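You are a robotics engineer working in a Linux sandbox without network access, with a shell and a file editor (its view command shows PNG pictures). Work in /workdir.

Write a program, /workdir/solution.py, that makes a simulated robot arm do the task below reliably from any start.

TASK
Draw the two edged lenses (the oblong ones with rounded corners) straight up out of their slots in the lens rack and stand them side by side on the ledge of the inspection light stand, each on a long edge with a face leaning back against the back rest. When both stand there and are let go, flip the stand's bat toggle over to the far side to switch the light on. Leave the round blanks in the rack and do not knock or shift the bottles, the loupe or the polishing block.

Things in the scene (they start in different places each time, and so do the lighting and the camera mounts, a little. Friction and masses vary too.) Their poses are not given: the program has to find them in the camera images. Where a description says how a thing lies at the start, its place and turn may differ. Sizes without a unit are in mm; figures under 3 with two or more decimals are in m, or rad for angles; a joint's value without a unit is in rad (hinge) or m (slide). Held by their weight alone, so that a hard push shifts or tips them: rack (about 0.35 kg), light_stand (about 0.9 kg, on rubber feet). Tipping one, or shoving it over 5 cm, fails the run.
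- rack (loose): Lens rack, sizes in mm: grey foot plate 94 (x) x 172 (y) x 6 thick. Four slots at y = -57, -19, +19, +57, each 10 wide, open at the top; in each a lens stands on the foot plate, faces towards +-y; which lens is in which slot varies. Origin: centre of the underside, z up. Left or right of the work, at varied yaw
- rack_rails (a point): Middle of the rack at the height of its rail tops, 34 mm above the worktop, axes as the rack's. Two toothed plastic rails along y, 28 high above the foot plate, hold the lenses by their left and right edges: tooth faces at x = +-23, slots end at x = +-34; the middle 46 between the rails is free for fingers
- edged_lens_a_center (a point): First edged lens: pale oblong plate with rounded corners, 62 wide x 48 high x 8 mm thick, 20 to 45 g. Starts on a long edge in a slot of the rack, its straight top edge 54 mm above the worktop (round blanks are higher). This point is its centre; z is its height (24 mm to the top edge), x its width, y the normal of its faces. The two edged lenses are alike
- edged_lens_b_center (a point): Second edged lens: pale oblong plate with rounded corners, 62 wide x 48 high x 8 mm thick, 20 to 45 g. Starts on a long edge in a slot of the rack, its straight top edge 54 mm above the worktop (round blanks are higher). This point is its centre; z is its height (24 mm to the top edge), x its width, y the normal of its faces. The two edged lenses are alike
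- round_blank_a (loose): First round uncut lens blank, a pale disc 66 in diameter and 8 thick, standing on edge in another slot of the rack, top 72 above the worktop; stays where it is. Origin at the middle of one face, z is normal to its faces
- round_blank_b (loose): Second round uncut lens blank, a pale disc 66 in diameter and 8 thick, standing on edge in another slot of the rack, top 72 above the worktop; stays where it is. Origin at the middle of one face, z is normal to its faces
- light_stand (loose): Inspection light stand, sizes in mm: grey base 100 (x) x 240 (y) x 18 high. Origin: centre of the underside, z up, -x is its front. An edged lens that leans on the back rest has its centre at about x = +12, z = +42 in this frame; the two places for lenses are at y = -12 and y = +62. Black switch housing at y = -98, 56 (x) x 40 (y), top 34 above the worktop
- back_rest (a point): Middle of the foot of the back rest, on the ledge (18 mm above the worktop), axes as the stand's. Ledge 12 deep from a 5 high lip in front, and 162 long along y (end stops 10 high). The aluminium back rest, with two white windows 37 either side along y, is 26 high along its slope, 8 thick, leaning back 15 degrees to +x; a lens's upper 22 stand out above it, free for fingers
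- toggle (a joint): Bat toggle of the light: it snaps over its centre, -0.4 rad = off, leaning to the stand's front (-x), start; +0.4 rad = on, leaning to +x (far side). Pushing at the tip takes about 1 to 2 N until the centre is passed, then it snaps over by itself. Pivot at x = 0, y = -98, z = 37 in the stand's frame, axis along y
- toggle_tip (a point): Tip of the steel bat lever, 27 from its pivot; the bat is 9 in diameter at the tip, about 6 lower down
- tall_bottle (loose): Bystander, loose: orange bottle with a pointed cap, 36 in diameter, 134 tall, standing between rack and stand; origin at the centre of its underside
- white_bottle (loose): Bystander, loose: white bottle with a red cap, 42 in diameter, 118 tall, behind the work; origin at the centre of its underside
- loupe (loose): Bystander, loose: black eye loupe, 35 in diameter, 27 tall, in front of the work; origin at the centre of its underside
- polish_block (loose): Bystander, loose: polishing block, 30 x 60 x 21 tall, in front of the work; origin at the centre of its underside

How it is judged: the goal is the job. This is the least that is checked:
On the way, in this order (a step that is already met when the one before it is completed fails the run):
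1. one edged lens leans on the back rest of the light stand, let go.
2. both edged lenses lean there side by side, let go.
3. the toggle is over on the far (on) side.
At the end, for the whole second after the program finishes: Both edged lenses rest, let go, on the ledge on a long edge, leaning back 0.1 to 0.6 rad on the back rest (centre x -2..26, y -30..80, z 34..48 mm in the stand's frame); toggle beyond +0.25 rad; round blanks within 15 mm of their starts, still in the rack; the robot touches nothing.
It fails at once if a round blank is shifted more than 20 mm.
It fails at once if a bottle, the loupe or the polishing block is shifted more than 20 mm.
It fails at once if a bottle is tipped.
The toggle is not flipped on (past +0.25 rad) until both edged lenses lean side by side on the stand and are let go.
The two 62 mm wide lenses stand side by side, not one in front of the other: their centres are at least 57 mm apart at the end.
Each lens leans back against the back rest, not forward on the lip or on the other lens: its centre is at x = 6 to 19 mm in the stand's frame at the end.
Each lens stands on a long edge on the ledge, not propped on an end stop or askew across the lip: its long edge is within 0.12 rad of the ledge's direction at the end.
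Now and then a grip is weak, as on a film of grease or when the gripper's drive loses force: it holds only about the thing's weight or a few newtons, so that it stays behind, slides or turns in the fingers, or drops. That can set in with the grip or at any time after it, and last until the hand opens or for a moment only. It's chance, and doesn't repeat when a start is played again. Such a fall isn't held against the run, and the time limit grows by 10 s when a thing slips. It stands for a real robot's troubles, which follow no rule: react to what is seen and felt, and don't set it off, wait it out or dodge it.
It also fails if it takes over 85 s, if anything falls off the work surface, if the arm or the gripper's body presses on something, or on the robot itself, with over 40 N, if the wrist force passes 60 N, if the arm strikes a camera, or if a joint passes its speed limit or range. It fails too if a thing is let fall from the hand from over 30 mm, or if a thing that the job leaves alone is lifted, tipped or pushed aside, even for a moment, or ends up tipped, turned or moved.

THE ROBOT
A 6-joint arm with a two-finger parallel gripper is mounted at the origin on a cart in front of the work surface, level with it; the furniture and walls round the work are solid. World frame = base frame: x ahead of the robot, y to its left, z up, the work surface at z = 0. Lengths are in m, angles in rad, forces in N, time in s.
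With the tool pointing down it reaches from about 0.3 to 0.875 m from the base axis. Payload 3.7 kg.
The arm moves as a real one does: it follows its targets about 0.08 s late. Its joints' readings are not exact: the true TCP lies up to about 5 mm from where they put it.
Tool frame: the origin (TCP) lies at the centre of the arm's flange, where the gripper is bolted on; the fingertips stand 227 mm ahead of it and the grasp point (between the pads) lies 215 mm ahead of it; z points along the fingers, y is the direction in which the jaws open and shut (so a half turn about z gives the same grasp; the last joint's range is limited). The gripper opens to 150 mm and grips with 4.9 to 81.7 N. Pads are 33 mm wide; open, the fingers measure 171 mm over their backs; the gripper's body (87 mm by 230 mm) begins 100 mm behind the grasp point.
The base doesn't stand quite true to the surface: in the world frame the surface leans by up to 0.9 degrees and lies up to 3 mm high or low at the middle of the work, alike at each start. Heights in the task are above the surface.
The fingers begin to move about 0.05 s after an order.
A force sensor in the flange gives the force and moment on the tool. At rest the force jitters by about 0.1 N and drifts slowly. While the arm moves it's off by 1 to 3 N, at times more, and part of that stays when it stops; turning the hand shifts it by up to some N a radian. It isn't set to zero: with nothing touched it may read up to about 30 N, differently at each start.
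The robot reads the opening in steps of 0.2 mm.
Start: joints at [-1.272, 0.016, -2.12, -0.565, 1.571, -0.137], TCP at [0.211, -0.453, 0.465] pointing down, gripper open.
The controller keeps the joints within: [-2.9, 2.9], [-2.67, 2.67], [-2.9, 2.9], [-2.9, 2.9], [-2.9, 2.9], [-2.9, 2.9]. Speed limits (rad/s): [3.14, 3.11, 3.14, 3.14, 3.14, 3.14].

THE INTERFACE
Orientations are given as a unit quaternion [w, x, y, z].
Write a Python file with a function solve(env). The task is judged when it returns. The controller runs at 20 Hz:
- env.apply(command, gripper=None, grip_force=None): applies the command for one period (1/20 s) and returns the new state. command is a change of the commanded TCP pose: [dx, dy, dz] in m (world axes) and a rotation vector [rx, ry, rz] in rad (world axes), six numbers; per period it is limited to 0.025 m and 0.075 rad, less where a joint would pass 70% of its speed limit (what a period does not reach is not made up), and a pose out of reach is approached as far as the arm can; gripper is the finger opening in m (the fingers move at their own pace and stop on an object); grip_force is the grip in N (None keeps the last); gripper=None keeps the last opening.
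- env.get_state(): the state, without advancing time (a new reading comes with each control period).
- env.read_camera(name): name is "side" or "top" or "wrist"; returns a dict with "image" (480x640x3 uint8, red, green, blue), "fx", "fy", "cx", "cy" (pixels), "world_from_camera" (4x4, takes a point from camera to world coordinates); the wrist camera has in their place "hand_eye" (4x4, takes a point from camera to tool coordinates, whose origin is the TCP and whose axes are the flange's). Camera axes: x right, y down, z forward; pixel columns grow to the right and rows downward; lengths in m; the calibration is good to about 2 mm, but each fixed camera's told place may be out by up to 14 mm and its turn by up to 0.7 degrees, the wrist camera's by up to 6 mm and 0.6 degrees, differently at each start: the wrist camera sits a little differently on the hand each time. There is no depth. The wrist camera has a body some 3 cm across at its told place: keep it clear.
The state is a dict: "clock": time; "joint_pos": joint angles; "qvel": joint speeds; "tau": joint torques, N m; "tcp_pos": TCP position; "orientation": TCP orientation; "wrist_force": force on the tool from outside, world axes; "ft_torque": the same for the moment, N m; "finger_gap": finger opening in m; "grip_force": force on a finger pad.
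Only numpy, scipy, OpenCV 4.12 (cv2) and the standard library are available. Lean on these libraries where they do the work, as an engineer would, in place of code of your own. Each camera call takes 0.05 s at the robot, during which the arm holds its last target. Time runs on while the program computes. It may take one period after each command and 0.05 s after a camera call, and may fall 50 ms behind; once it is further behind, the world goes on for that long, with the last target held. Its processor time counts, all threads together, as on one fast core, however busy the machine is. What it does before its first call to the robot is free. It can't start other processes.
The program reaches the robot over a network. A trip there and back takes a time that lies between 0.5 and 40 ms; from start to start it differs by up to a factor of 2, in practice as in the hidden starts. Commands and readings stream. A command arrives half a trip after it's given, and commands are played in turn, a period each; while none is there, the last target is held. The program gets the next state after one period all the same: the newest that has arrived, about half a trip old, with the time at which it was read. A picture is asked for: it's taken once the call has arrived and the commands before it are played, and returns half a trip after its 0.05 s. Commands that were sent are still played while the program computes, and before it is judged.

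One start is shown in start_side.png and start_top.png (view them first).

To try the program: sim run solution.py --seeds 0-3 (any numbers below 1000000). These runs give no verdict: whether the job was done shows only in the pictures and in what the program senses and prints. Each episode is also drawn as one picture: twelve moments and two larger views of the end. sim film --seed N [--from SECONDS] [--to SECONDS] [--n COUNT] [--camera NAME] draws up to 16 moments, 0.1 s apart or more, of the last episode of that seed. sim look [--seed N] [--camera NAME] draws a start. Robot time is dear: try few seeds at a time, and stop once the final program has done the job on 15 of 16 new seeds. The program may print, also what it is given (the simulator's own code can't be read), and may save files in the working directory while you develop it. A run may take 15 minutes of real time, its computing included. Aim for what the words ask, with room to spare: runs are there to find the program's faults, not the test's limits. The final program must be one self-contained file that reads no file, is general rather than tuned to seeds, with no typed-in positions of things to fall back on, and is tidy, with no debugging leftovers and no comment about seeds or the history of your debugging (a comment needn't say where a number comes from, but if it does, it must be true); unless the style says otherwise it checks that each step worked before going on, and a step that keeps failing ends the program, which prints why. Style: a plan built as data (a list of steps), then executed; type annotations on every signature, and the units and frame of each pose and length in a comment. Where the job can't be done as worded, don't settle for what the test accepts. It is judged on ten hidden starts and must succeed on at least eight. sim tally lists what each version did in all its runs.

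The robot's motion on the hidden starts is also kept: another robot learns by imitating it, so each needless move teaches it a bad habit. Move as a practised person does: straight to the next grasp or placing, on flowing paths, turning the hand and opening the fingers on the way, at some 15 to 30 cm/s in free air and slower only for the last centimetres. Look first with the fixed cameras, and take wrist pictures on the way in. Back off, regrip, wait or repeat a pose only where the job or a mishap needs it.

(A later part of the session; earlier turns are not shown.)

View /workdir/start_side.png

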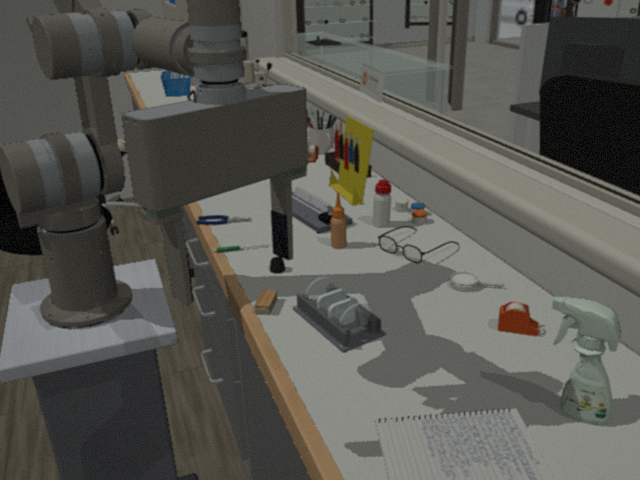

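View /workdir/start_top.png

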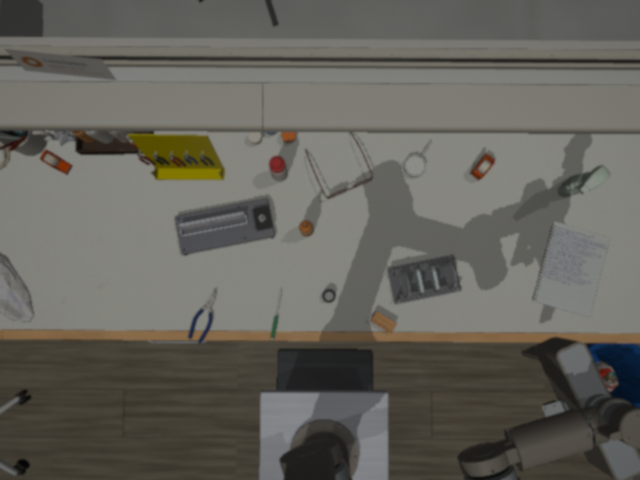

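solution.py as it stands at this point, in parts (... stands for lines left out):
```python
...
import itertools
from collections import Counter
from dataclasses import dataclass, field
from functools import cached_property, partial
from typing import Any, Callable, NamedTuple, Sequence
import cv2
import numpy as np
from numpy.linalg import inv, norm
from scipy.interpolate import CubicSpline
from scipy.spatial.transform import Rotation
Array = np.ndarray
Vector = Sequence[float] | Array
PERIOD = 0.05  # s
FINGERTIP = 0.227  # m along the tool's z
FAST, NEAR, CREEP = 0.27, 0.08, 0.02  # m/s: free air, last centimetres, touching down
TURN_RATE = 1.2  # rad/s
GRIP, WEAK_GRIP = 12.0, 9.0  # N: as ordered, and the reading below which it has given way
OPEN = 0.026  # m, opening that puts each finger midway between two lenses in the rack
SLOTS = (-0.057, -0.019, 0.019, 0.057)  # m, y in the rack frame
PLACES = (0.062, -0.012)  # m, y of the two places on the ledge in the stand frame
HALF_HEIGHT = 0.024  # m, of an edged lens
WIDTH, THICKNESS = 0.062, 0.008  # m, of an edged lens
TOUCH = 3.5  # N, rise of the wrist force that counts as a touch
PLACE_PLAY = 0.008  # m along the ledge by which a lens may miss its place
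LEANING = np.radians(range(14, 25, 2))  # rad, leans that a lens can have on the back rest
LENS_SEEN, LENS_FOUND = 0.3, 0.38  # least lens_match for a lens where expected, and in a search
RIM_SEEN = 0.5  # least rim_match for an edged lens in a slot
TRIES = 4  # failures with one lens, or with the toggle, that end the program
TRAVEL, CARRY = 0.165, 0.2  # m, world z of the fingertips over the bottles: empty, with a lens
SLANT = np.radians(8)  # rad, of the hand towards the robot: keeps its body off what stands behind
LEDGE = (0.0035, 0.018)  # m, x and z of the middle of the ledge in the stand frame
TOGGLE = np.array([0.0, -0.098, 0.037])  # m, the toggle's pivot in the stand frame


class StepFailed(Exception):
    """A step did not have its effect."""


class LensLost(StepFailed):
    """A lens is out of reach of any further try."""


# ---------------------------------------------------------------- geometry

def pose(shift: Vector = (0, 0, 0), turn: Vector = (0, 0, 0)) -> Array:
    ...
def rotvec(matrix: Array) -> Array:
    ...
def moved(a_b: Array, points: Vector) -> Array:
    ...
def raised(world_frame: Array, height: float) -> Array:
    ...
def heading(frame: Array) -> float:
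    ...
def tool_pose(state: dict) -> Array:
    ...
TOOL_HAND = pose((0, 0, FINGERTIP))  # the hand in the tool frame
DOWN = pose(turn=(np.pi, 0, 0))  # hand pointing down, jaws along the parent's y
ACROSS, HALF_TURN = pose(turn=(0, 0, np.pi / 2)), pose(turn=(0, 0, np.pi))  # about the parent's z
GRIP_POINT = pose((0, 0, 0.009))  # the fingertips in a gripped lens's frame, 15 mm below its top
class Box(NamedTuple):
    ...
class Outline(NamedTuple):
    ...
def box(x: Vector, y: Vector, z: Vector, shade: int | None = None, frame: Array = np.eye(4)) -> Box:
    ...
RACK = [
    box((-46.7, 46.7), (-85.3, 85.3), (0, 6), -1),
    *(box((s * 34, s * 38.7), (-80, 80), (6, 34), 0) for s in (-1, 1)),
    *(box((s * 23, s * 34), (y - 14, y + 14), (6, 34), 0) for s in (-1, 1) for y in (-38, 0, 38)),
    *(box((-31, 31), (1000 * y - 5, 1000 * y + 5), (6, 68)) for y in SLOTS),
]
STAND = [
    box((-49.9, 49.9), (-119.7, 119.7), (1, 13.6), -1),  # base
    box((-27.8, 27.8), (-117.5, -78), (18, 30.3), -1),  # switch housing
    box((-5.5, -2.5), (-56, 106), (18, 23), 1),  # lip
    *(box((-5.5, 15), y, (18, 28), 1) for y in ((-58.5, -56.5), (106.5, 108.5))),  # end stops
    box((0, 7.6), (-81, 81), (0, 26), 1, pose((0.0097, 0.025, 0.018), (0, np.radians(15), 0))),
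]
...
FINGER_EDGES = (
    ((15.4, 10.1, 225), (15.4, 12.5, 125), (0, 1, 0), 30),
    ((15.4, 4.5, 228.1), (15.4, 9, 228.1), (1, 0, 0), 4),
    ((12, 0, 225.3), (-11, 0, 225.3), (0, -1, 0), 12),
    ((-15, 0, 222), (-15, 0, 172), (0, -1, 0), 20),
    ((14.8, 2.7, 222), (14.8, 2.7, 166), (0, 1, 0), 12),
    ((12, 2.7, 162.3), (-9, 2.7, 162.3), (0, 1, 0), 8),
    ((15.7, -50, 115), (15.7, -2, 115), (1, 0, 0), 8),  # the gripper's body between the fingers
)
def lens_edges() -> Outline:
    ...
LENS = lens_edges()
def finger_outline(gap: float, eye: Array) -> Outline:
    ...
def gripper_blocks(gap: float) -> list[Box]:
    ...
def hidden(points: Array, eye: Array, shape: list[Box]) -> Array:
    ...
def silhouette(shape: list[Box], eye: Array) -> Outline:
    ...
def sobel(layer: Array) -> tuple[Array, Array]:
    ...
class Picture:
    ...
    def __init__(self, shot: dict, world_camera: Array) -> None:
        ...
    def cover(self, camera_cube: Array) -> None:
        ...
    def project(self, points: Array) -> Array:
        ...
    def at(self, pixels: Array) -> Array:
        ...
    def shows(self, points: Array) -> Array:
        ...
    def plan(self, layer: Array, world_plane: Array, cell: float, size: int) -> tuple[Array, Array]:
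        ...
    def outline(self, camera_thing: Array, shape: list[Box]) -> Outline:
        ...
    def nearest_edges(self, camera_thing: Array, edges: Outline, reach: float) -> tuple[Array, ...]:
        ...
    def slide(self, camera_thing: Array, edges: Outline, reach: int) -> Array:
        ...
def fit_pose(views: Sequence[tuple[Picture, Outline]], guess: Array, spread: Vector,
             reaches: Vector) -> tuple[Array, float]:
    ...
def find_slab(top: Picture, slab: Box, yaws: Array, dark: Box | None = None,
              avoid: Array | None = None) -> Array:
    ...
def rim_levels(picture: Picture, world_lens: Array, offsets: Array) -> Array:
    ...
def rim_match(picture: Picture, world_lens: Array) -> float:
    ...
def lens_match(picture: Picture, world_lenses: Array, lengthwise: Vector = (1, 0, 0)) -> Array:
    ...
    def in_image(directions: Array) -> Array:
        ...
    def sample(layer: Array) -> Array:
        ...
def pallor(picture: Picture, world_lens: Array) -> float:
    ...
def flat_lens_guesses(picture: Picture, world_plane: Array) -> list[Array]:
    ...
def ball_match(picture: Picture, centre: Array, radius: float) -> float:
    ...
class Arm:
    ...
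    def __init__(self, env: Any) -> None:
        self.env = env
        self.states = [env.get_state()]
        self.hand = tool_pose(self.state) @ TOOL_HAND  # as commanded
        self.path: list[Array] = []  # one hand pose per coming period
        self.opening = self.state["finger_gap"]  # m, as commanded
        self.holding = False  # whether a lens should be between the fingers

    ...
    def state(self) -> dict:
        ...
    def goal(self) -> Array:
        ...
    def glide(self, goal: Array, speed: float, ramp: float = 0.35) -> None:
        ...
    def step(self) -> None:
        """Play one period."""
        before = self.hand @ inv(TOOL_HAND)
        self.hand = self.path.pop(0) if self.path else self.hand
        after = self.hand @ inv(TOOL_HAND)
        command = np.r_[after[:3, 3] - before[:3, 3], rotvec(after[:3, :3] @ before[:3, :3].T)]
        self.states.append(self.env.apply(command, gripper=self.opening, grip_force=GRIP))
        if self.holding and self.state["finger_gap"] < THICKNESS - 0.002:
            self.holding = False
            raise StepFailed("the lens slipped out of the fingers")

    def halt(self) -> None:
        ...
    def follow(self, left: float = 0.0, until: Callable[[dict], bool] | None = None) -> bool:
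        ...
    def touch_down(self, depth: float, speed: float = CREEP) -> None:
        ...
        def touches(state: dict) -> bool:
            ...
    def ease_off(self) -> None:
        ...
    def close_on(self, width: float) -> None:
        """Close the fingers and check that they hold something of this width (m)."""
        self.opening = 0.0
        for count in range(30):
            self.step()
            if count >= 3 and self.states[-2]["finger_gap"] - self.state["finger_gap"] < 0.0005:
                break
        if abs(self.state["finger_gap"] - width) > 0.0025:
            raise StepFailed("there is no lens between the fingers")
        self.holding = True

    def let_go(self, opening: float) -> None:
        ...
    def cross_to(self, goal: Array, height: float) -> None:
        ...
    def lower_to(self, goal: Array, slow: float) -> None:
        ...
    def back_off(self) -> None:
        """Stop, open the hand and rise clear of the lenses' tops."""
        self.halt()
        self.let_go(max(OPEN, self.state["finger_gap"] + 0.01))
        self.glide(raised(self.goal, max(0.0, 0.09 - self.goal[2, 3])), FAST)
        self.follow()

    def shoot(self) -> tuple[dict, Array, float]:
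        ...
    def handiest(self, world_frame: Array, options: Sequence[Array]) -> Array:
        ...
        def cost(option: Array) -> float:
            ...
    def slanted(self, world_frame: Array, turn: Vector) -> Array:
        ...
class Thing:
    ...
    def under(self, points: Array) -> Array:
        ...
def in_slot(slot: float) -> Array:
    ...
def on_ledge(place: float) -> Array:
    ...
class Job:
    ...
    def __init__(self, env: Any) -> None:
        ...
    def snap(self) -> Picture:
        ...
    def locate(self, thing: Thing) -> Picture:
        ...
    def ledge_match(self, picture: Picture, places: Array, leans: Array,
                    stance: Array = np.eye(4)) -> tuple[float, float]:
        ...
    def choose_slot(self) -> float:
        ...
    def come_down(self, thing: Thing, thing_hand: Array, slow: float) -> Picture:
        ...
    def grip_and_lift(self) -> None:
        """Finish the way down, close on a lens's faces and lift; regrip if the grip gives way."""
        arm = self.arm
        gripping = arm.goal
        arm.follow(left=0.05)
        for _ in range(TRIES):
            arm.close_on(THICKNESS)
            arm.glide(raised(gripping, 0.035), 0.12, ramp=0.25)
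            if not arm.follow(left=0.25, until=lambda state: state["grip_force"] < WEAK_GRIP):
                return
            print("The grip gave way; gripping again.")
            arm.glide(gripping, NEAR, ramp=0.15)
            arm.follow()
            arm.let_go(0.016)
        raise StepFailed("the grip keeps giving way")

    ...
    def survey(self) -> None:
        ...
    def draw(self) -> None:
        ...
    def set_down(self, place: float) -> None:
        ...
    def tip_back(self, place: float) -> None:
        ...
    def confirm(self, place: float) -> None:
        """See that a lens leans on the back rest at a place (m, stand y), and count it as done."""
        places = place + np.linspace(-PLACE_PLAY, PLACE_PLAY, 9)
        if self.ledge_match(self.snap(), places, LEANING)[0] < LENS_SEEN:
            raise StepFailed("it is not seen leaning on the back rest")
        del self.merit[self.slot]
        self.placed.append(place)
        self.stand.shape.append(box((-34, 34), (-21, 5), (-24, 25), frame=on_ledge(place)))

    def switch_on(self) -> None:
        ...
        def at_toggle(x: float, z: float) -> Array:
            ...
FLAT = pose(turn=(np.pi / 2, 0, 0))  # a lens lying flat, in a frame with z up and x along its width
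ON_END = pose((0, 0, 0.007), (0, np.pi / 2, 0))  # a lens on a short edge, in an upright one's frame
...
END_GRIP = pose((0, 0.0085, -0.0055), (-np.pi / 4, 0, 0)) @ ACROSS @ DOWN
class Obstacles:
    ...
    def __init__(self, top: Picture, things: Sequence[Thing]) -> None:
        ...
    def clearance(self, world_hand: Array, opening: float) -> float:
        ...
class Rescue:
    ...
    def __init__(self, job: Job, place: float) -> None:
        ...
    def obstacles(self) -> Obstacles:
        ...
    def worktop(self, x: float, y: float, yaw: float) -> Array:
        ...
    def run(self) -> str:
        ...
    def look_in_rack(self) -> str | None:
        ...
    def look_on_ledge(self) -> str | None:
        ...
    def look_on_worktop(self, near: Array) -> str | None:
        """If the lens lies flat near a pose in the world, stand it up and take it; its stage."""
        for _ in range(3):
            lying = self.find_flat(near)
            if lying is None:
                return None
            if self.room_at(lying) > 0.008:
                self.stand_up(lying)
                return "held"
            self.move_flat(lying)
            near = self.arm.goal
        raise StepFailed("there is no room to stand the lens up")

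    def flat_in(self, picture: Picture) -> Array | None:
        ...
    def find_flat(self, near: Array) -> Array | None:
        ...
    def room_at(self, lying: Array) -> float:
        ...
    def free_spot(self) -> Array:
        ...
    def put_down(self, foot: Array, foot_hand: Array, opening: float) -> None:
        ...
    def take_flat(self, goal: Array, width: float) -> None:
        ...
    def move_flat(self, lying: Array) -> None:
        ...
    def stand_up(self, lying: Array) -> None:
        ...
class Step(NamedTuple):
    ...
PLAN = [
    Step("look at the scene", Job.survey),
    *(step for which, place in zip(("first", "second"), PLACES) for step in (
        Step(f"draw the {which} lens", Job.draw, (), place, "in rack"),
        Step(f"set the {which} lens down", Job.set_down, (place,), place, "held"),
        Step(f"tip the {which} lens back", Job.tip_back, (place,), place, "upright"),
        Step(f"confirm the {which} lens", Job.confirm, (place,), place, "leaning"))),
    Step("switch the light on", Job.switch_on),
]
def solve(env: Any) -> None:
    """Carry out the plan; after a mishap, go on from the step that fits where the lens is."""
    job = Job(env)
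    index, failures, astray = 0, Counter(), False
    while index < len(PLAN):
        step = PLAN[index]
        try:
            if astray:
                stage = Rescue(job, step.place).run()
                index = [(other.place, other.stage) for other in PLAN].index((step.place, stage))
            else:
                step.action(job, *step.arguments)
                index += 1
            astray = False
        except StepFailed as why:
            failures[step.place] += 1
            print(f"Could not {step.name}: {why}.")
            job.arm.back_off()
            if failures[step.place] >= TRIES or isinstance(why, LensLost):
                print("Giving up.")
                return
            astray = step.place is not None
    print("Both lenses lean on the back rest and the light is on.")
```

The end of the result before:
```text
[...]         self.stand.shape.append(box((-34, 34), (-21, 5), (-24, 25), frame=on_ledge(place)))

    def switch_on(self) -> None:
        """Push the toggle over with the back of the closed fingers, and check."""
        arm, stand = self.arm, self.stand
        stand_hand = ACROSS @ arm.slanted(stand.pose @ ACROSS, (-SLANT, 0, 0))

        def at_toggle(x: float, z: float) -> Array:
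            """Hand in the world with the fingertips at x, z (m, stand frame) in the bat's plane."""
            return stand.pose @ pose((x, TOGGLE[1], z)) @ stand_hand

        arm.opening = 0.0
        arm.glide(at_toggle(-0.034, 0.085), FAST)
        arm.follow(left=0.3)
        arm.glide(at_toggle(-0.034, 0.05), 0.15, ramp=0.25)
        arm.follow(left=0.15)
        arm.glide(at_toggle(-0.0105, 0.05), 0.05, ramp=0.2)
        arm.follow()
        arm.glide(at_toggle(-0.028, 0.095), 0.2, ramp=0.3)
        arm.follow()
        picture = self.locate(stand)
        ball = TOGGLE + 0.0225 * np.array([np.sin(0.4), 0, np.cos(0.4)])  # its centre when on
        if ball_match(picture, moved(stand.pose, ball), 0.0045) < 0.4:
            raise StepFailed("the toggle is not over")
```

```bash
cd /workdir && python3 - <<'E'
s=open('/workdir/solution.py').read()
def rep(a,b):
    global s
    assert s.count(a)==1,a
    s=s.replace(a,b)
rep('''    """A step did not have its effect."""


''','''    """A step did not have its effect, and can be tried again."""


class LensAstray(StepFailed):
    """A lens is not where it should be, and has to be looked for."""


''')
rep('''            self.holding = False
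            raise StepFailed("the lens slipped out of the fingers")''','''            self.holding, self.opening = False, OPEN
            raise LensAstray("the lens slipped out of the fingers")''')
rep('''        self.opening = 0.0
        for count in range(30):''','''        before, self.opening = self.opening, 0.0
        for count in range(30):''')
rep('''            raise StepFailed("there is no lens between the fingers")''','''            self.let_go(before)
            raise LensAstray("there is no lens between the fingers")''')
rep('''        """Stop, open the hand and rise clear of the lenses' tops."""
        self.halt()
        self.let_go(max(OPEN, self.state["finger_gap"] + 0.01))
''','''        """Stop, and rise clear of the lenses' tops."""
        self.halt()
''')
rep('raise StepFailed("the grip keeps giving way")','raise LensAstray("the grip keeps giving way")')
rep('raise StepFailed("it is not seen leaning on the back rest")','raise LensAstray("it is not seen leaning on the back rest")')
rep('raise StepFailed("there is no room to stand the lens up")','raise LensLost("there is no room to stand the lens up")')
rep("            astray = step.place is not None\n","            astray = astray or isinstance(why, LensAstray)\n")
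open('/workdir/solution.py','w').write(s)
E
sim run solution.py --seeds 300-303 2>&1 | tail -50
```

```text
seed 300: ran (21.83 s, 0.22 s of it while the program computed)
  peaks (forces smoothed over 0.04 s; joint_speed as a share of its limit): {'wrist_N': 14.94, 'joint_speed': 0.41}
  printed:
    Both lenses lean on the back rest and the light is on.
seed 301: ran (21.22 s, 0.22 s of it while the program computed)
  peaks (forces smoothed over 0.04 s; joint_speed as a share of its limit): {'wrist_N': 9.77, 'joint_speed': 0.46}
  printed:
    Both lenses lean on the back rest and the light is on.
seed 302: ran (20.98 s, 0.23 s of it while the program computed)
  peaks (forces smoothed over 0.04 s; joint_speed as a share of its limit): {'wrist_N': 9.28, 'joint_speed': 0.46}
  printed:
    Both lenses lean on the back rest and the light is on.
seed 303: ran (23.96 s, 0.19 s of it while the program computed)
  peaks (forces smoothed over 0.04 s; joint_speed as a share of its limit): {'wrist_N': 13.62, 'joint_speed': 0.3}
  printed:
    Both lenses lean on the back rest and the light is on.
seed 300 drawn, picture: /workdir/pics/film_39_300.png
seed 301 drawn, picture: /workdir/pics/film_39_301.png
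seed 302 drawn, picture: /workdir/pics/film_39_302.png
seed 303 drawn, picture: /workdir/pics/film_39_303.png
4 run
```

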